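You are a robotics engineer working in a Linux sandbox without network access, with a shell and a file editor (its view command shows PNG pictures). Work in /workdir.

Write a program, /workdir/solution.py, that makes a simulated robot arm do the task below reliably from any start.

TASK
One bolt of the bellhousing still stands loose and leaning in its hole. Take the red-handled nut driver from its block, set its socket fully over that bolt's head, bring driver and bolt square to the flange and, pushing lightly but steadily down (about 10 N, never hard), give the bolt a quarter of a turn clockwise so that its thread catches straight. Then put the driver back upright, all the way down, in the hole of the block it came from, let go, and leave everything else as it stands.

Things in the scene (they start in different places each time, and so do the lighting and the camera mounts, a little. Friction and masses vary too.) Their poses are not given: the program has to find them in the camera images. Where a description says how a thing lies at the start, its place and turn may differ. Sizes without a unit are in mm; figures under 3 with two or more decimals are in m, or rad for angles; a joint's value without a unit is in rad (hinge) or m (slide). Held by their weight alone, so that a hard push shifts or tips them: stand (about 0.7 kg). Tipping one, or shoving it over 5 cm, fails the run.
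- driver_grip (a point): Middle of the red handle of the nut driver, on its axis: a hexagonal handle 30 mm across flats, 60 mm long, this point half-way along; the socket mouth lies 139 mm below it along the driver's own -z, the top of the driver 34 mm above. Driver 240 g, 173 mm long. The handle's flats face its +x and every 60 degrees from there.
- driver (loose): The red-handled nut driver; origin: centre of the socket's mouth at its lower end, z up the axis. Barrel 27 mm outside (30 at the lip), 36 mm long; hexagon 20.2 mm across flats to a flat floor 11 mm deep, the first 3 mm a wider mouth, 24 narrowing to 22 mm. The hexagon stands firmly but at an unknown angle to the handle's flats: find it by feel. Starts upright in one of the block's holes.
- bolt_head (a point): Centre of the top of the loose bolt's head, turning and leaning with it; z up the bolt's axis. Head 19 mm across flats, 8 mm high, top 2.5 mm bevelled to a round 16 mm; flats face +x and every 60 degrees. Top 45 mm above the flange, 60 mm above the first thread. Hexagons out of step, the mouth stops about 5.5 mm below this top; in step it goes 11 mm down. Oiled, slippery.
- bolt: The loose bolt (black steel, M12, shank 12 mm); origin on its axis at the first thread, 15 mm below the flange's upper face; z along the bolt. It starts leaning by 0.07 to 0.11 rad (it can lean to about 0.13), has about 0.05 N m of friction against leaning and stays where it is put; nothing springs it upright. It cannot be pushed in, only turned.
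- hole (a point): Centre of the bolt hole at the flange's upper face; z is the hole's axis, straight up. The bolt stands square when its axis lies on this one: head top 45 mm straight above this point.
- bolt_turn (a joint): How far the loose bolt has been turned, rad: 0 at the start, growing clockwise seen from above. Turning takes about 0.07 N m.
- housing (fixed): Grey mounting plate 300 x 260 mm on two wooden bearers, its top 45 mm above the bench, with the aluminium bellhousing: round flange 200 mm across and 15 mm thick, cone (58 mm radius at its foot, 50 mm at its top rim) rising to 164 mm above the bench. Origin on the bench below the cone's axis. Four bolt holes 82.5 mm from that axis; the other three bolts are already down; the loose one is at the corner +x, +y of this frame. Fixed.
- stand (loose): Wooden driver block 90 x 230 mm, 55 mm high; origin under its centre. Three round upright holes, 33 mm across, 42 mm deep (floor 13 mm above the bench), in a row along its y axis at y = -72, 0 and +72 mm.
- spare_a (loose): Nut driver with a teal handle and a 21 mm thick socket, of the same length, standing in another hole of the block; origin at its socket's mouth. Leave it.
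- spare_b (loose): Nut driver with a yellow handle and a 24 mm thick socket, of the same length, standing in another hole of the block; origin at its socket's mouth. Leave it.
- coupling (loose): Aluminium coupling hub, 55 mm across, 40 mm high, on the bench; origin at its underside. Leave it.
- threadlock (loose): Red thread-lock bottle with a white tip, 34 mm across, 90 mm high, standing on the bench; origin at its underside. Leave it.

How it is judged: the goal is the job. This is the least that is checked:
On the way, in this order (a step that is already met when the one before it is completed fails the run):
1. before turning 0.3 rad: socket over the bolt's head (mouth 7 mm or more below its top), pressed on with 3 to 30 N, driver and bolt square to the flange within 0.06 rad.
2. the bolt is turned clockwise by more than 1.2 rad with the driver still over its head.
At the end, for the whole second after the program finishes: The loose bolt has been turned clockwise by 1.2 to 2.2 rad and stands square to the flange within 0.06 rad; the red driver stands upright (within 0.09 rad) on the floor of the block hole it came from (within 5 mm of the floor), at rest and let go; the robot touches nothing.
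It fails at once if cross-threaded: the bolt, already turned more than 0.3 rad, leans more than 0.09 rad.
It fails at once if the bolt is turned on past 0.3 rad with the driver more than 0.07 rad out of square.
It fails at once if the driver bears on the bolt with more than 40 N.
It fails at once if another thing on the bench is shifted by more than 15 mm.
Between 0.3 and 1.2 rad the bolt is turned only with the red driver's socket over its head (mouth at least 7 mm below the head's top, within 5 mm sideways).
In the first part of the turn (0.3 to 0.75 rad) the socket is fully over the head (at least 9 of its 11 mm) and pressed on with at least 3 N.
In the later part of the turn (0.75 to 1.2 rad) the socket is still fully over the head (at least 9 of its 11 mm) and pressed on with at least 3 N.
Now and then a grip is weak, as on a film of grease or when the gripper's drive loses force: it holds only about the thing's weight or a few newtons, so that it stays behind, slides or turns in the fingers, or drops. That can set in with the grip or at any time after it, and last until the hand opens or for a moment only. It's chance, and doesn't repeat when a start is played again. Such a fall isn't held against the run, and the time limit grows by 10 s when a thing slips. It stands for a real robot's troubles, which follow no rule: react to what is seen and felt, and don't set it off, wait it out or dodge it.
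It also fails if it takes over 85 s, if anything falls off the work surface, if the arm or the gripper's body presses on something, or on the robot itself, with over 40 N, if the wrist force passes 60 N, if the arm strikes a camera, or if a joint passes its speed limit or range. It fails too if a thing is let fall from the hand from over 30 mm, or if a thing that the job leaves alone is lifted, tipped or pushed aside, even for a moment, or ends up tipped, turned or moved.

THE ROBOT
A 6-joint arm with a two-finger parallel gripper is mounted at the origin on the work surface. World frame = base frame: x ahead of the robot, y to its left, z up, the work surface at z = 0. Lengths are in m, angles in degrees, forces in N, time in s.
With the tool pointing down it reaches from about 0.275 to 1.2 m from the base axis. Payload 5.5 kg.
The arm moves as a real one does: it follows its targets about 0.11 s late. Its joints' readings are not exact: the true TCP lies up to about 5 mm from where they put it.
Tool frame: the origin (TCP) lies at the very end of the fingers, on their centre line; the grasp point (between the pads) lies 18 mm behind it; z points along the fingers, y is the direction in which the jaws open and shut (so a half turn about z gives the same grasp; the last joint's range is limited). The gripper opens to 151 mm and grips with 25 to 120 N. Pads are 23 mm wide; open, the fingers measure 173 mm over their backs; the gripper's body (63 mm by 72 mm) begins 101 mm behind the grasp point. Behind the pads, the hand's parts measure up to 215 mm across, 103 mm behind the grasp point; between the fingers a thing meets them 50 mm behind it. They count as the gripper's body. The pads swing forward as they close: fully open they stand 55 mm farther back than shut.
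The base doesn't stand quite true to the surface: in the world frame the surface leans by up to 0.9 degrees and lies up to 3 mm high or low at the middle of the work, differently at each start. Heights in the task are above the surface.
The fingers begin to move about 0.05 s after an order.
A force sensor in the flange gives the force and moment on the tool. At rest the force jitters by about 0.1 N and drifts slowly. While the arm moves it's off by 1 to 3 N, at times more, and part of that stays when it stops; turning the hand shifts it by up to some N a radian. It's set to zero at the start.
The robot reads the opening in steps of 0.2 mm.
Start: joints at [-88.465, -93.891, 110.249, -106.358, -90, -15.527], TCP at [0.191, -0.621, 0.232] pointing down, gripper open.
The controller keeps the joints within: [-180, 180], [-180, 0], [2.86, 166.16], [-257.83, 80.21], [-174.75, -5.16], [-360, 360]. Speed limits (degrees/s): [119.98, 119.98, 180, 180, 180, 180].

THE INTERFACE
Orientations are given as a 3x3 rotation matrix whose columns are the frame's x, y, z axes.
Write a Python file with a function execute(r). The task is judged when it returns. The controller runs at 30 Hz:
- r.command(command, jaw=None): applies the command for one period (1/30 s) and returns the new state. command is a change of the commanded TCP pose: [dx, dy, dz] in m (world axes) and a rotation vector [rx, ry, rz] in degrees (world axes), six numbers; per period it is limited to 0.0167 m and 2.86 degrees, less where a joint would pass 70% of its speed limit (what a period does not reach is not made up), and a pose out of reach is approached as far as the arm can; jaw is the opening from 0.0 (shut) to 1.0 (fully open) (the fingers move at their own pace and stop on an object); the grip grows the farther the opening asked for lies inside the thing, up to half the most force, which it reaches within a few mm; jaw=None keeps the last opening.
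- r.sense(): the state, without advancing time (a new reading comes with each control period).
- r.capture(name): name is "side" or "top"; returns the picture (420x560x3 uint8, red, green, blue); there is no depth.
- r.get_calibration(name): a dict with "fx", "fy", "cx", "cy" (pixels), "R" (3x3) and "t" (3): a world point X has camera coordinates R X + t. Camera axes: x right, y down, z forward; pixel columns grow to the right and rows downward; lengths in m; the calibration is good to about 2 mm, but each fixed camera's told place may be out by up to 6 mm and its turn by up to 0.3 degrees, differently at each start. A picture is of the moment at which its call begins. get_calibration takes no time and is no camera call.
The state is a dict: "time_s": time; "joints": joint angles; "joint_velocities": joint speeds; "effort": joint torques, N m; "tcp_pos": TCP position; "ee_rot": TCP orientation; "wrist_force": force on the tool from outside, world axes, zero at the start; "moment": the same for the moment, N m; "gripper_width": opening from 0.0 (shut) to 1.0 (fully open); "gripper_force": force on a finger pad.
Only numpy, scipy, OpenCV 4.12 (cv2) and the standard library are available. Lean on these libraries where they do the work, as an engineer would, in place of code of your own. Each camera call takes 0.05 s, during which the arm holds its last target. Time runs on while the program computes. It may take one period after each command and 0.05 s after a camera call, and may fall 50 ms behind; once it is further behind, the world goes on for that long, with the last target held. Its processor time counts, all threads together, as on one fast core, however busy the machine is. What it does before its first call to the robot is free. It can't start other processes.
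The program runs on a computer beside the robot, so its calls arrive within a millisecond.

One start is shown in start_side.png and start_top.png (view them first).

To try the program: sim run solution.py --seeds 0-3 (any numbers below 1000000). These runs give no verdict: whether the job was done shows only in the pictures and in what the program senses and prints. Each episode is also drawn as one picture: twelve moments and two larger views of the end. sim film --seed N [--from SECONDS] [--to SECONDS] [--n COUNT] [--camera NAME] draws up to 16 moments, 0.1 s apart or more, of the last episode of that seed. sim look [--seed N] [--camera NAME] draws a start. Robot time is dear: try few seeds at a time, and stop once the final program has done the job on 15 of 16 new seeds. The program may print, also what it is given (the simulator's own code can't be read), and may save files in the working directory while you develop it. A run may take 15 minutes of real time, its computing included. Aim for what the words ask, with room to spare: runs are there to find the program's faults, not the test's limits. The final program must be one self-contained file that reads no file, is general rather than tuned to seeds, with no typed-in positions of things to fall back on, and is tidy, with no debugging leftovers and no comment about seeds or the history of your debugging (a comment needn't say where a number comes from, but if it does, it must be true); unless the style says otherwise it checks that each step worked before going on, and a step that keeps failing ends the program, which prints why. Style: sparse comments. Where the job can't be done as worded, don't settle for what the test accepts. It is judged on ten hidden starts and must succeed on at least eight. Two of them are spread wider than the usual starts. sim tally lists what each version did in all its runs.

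View /workdir/start_side.png

View /workdir/start_top.png

```bash
cd /workdir; ls -la; sim --help; nproc; python3 -V; python3 -c "import matplotlib; print(matplotlib.__version__)"
```

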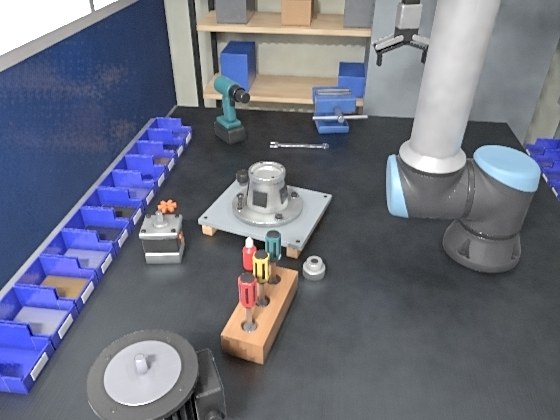

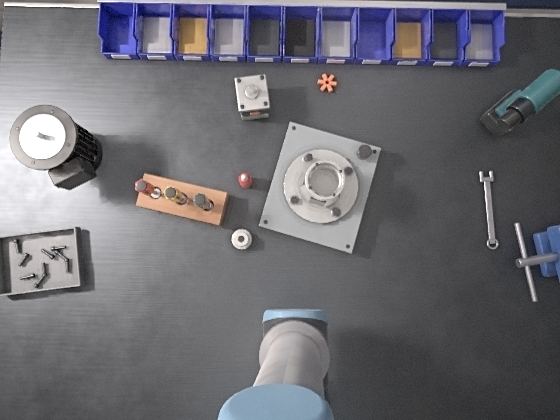

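```text
total 648
drwxr-xr-x  3 agent agent   4096 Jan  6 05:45 .
drwxr-xr-x 23 root  root    4096 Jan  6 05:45 ..
drwxr-xr-x  2 agent agent   4096 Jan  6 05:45 pics
-rw-r--r--  1 agent agent 324791 Jan  1  1970 start_side.png
-rw-r--r--  1 agent agent 320517 Jan  1  1970 start_top.png
usage: sim [-h] {run,look,film,tally} ...

positional arguments:
  {run,look,film,tally}

options:
  -h, --help            show this help message and exit
4
Python 3.13.15
Traceback (most recent call last):
  File "<string>", line 1, in <module>
    import matplotlib; print(matplotlib.__version__)
    ^^^^^^^^^^^^^^^^^
ModuleNotFoundError: No module named 'matplotlib'
```

```bash
cd /workdir; sim run --help; sim look --help; sim film --help; sim tally --help; ls pics
cat > cap.py <<'E'
import numpy as np, cv2, pickle, time, os
def execute(r):
    d={}
    for n in ("side","top"):
        d[n]=[r.capture(n) for _ in range(3)]
        d[n+"_cal"]=r.get_calibration(n)
        print(n,d[n+"_cal"])
    d['s']=r.sense()
    print(d['s'])
    os.makedirs('/workdir/data',exist_ok=True)
    k=len(os.listdir('/workdir/data'))
    pickle.dump(d,open('/workdir/data/c%02d.pkl'%k,'wb'))
E
sim run cap.py --seeds 0; ls data pics
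```

```text
usage: sim run [-h] [--seeds SEEDS] [--film] program

positional arguments:
  program

options:
  -h, --help     show this help message and exit
  --seeds SEEDS
  --film
usage: sim look [-h] [--seed SEED] [--camera CAMERA]

options:
  -h, --help       show this help message and exit
  --seed SEED
  --camera CAMERA
usage: sim film [-h] [--seed SEED] [--from START] [--to STOP] [--n N]
                [--camera CAMERA]

options:
  -h, --help       show this help message and exit
  --seed SEED
  --from START
  --to STOP
  --n N
  --camera CAMERA
usage: sim tally [-h] [program]

positional arguments:
  program

options:
  -h, --help  show this help message and exit
seed 0: ran (1.6 s)
  peaks (forces smoothed over 0.04 s; joint_speed as a share of its limit): {'wrist_N': 0.04, 'joint_speed': 0.0}
  printed:
    side {'fx': 460.41130775321307, 'fy': 460.41130775321307, 'cx': 277.62536390853484, 'cy': 217.95572986933013, 'R': array([[-0.99211913, -0.12420862,  0.0164879 ],
           [-0.08242255,  0.54784126, -0.83251215],
           [ 0.09437243, -0.8273102 , -0.55376139]]), 't': array([0.53009992, 0.11080953, 1.19570779])}
    top {'fx': 451.53605831877405, 'fy': 451.53605831877405, 'cx': 274.6424483932261, 'cy': 207.29367607023804, 'R': array([[-0.00733067, -0.99995268, -0.00639452],
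           [-0.99151052,  0.00809867, -0.12977406],
           [ 0.12981971,  0.0053889 , -0.99152297]]), 't': array([0.04962757, 0.53889872, 1.18574973])}
    {'time_s': 0.3, 'joints': array([ -88.46466206,  -93.89057994,  110.24847587, -106.35798309,
            -90.00030219,  -15.52724813]), 'joint_velocities': array([-0.0573857 ,  0.10287306,  0.06357944, -0.18981208, -0.05609971,
            0.09240496]), 'effort': array([-2.69032595e-01, -3.97221517e+01, -4.72862359e+01, -4.55938157e+00,
            1.25886480e-02,  2.90416238e-03]), 'tcp_pos': array([ 0.19071604, -0.62140753,  0.23201109]), 'ee_rot': array([[ 2.93416133e-01, -9.55984818e-01, -5.23154504e-06],
           [-9.55984818e-01, -2.93416133e-01, -1.66192460e-06],
           [ 5.37549720e-08,  5.48891313e-06, -1.00000000e+00]]), 'wrist_force': array([-0.09182943,  0.00719084, -0.0630139 ]), 'moment': array([ 0.01683613, -0.00241426, -0.00073505]), 'gripper_force': 0.0, 'gripper_width': 0.9994827586206897}
1 run
data:
c00.pkl

pics:
```

```bash
cd /workdir; time sim run cap.py --seeds 1-11 | grep -v -e '^ ' ; sim look --seed 1; sim look --seed 1 --camera foo; ls data pics; sim tally
```

```text
seed 1: ran (1.6 s)
seed 2: ran (1.6 s)
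seed 3: ran (1.6 s)
seed 4: ran (1.6 s)
seed 5: ran (1.6 s)
seed 6: ran (1.6 s)
seed 7: ran (1.6 s)
seed 8: ran (1.6 s)
seed 9: ran (1.6 s)
seed 10: ran (1.6 s)
seed 11: ran (1.6 s)
11 run
picture: /workdir/pics/look_1.png
data:
c00.pkl
c01.pkl
c02.pkl
c03.pkl
c04.pkl
c05.pkl
c06.pkl
c07.pkl
c08.pkl
c09.pkl
c10.pkl
c11.pkl

pics:
look_1.png
version 1, cap.py: 12 runs, on seeds 0-11; peak wrist force 0 N, highest fall 0 mm, largest shift of a thing to be left alone 0 mm
The program as it stands hasn't run.

real	0m20.744s
user	0m0.046s
sys	0m0.000s
refused: cameras: side, top
```

```bash
cd /workdir; cat > mont.py <<'E'
import pickle,cv2,numpy as np,glob
D=[pickle.load(open(f,'rb')) for f in sorted(glob.glob('data/c*.pkl'))]
for n in ('top','side'):
    ims=[d[n][0][:,:,::-1] for d in D]
    cv2.imwrite(f'pics/m_{n}.png',np.vstack([np.hstack(ims[i:i+3]) for i in range(0,12,3)]))
for d in D:
    for n in ('top','side'):
        c=d[n+'_cal'];print(n,np.round(-c['R'].T@c['t'],3),round(c['fx'],1),round(c['cx'],1),round(c['cy'],1),np.std(d[n][0].astype(float)-d[n][1]).round(2),end=' | ')
    print()
E
python3 mont.py
```

View /workdir/pics/m_top.png

View /workdir/pics/m_side.png

```text
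top [0.381 0.039 1.246] 451.5 274.6 207.3 3.12 | side [0.422 0.994 0.746] 460.4 277.6 218.0 2.09 | 
top [0.379 0.061 1.266] 451.5 274.6 207.3 2.96 | side [0.431 1.015 0.75 ] 460.4 277.6 218.0 2.44 | 
top [0.375 0.05  1.272] 451.5 274.6 207.3 3.01 | side [0.444 0.99  0.765] 460.4 277.6 218.0 2.1 | 
top [0.369 0.055 1.266] 451.5 274.6 207.3 3.19 | side [0.391 1.021 0.736] 460.4 277.6 218.0 2.17 | 
top [0.371 0.064 1.269] 451.5 274.6 207.3 2.98 | side [0.416 1.011 0.78 ] 460.4 277.6 218.0 2.11 | 
top [0.351 0.035 1.248] 451.5 274.6 207.3 3.09 | side [0.398 0.987 0.767] 460.4 277.6 218.0 2.06 | 
top [0.414 0.042 1.261] 451.5 274.6 207.3 3.2 | side [0.43  0.999 0.754] 460.4 277.6 218.0 2.42 | 
top [0.373 0.056 1.255] 451.5 274.6 207.3 3.97 | side [0.405 1.002 0.766] 460.4 277.6 218.0 2.2 | 
top [0.401 0.07  1.261] 451.5 274.6 207.3 3.26 | side [0.441 1.003 0.773] 460.4 277.6 218.0 2.18 | 
top [0.386 0.066 1.27 ] 451.5 274.6 207.3 3.08 | side [0.443 1.021 0.753] 460.4 277.6 218.0 2.16 | 
top [0.362 0.058 1.271] 451.5 274.6 207.3 2.92 | side [0.424 1.002 0.77 ] 460.4 277.6 218.0 2.14 | 
top [0.413 0.043 1.277] 451.5 274.6 207.3 3.11 | side [0.447 1.015 0.782] 460.4 277.6 218.0 2.04 |
```

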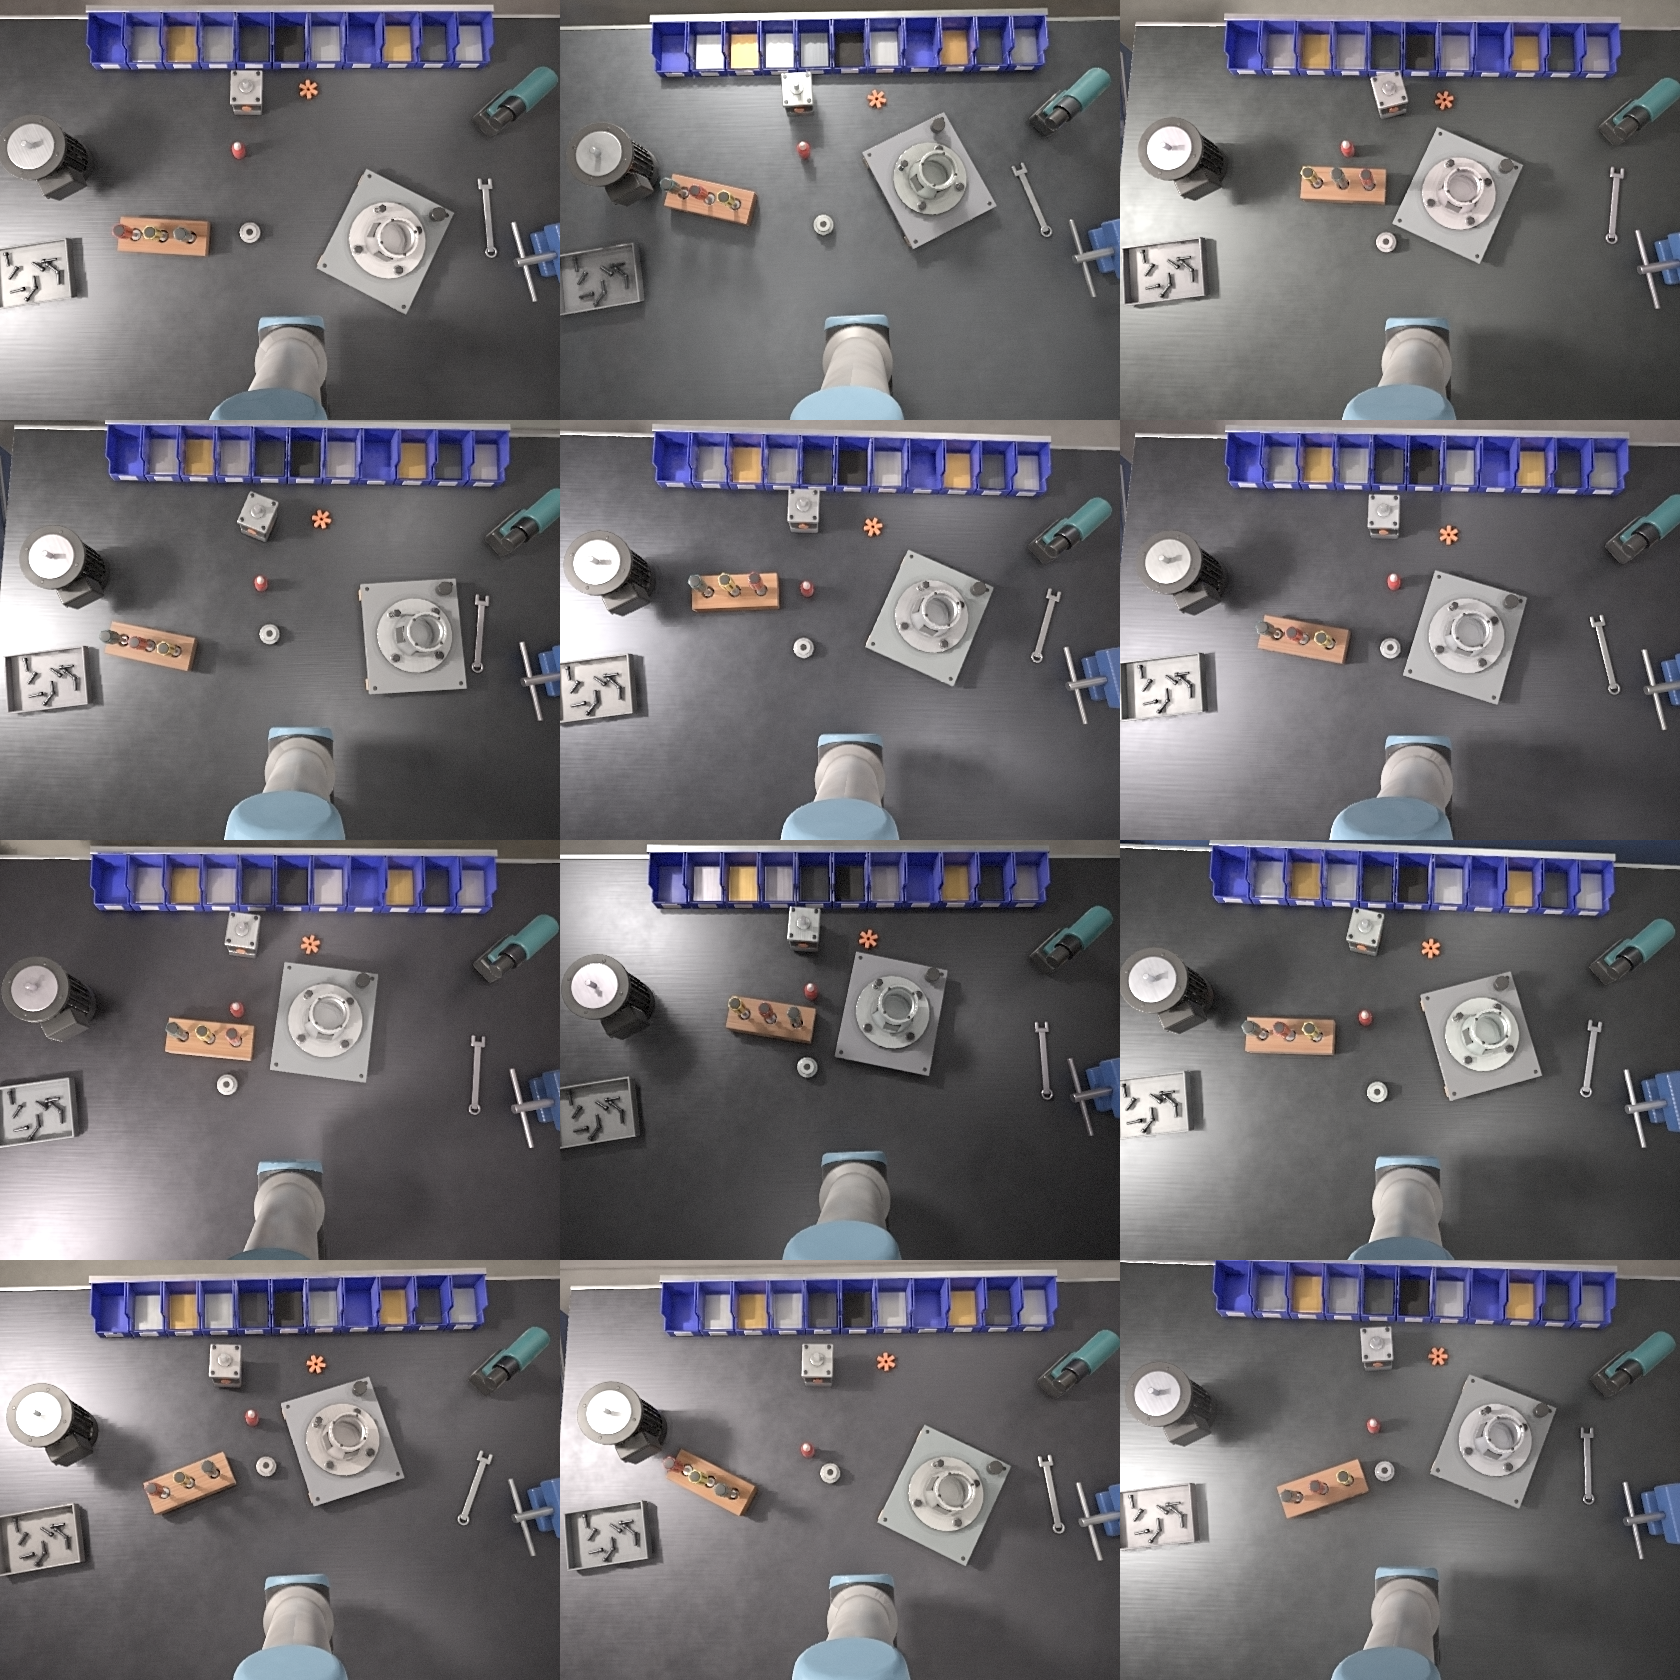

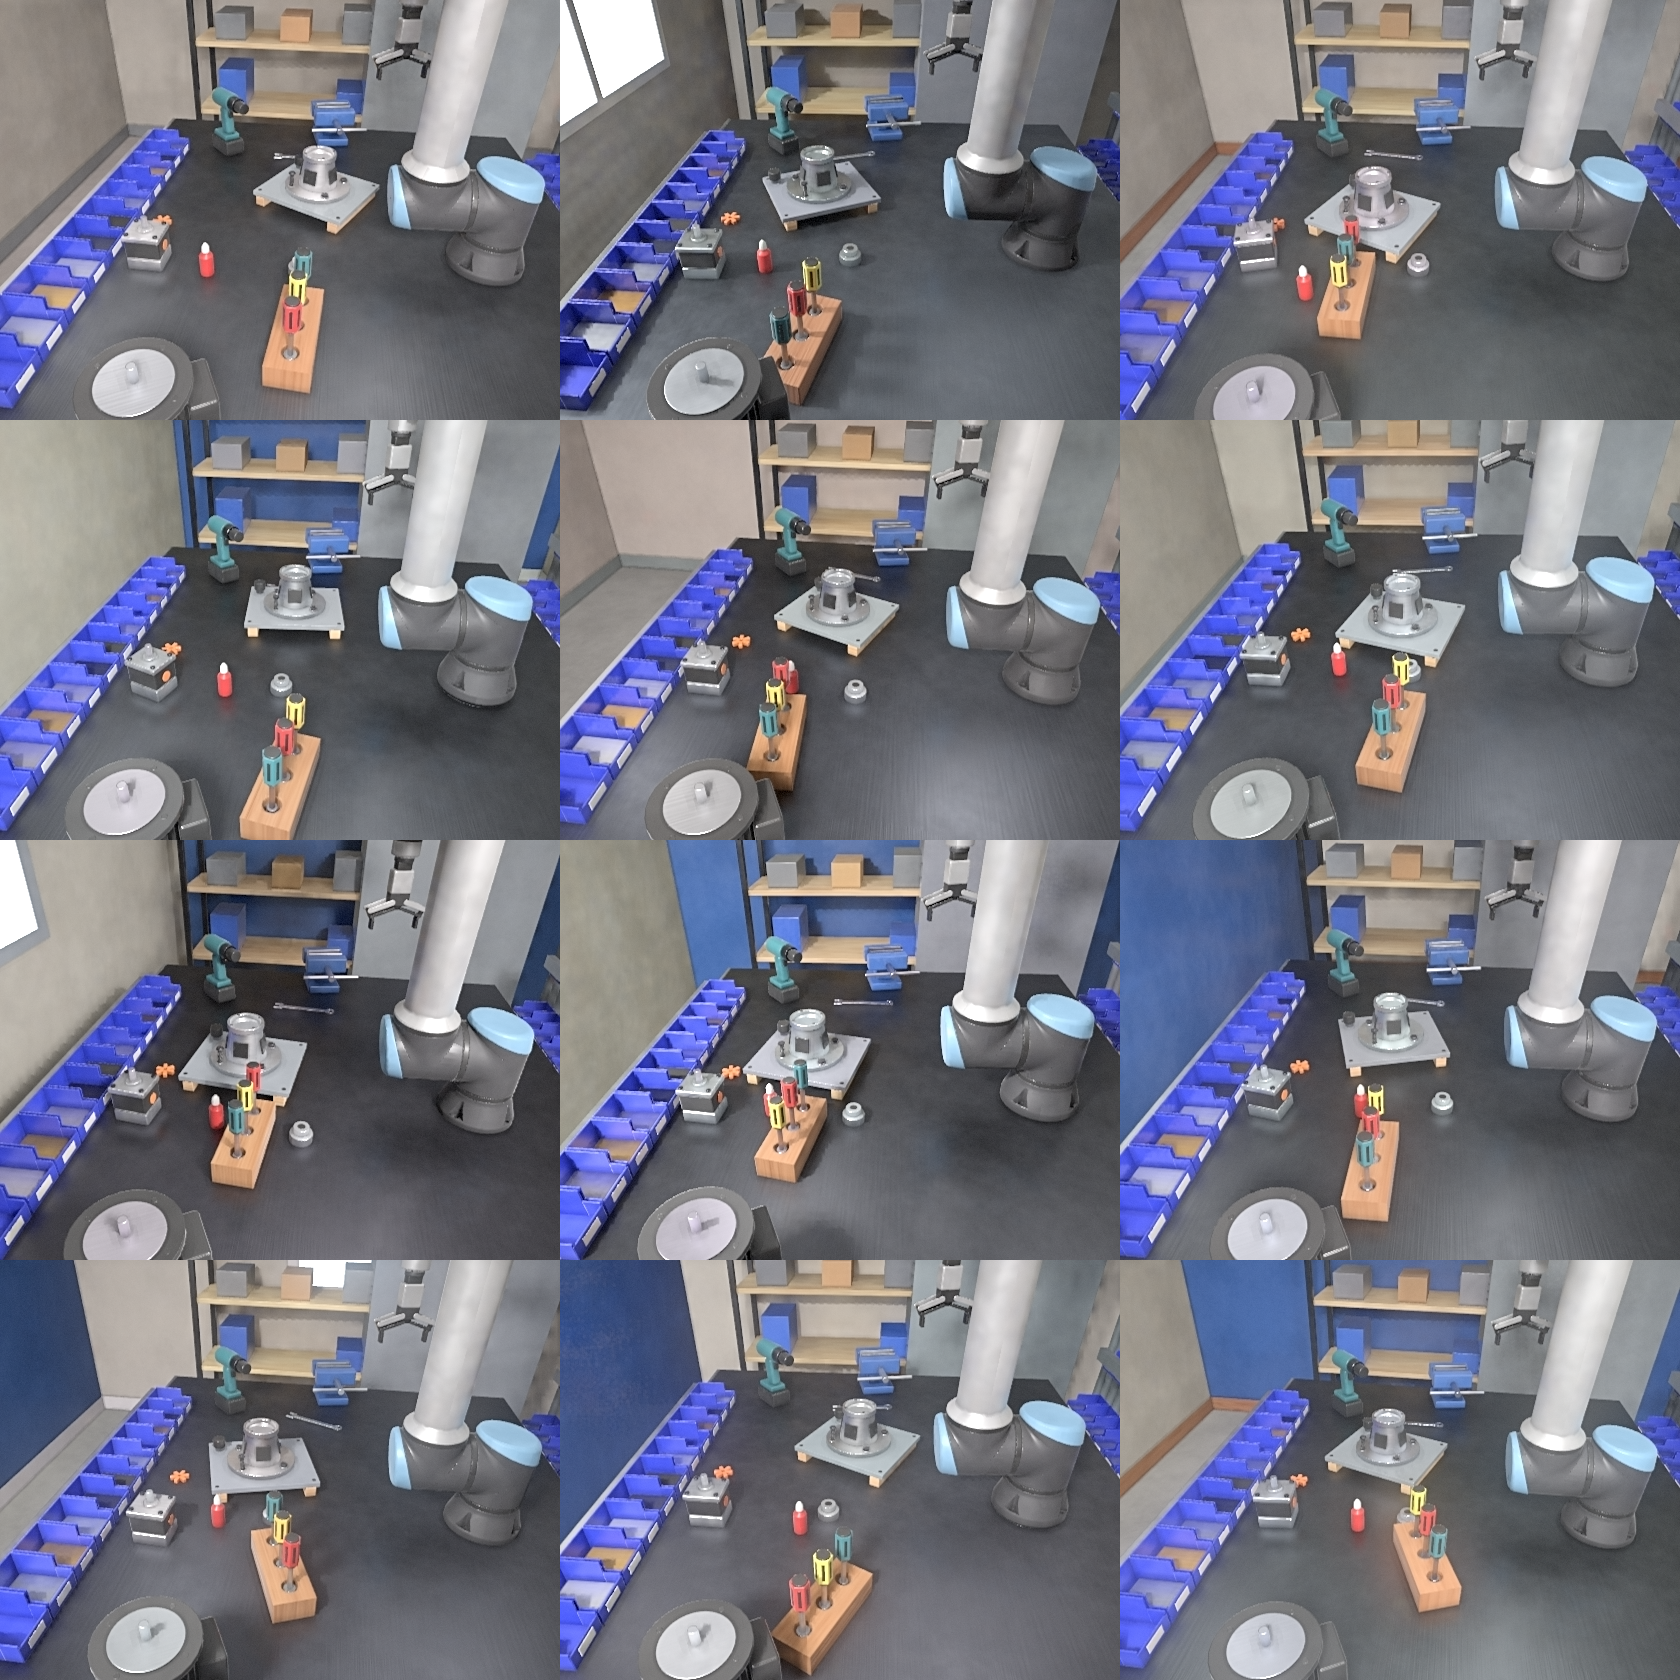

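```bash
cd /workdir; cat > zoom.py <<'E'
import pickle,cv2,numpy as np,glob
D=[pickle.load(open(f,'rb')) for f in sorted(glob.glob('data/c*.pkl'))]
def crop(i,n,x,y,h,s):
    im=np.mean(D[i][n],0)[:,:,::-1].astype(np.uint8)
    return cv2.resize(cv2.getRectSubPix(im,(2*h,2*h),(x-.5,y-.5)),None,fx=s,fy=s,interpolation=cv2.INTER_CUBIC)
a=np.hstack([crop(0,'top',385,240,75,5),crop(7,'top',335,175,75,5)])
b=np.hstack([crop(0,'side',315,185,37,10),crop(7,'side',248,205,37,10)]);b=cv2.resize(b,(1500,750))
cv2.imwrite('pics/z1.png',np.vstack([a,b]))
a=np.hstack([crop(0,'top',160,235,53,7),crop(7,'top',210,178,53,7)])
b=np.hstack([crop(0,'side',295,310,74,5),crop(7,'side',230,280,74,5)]);b=cv2.resize(b,(1484,742))
cv2.imwrite('pics/z2.png',np.vstack([a,b]))
E
python3 zoom.py
```

View /workdir/pics/z1.png

View /workdir/pics/z2.png

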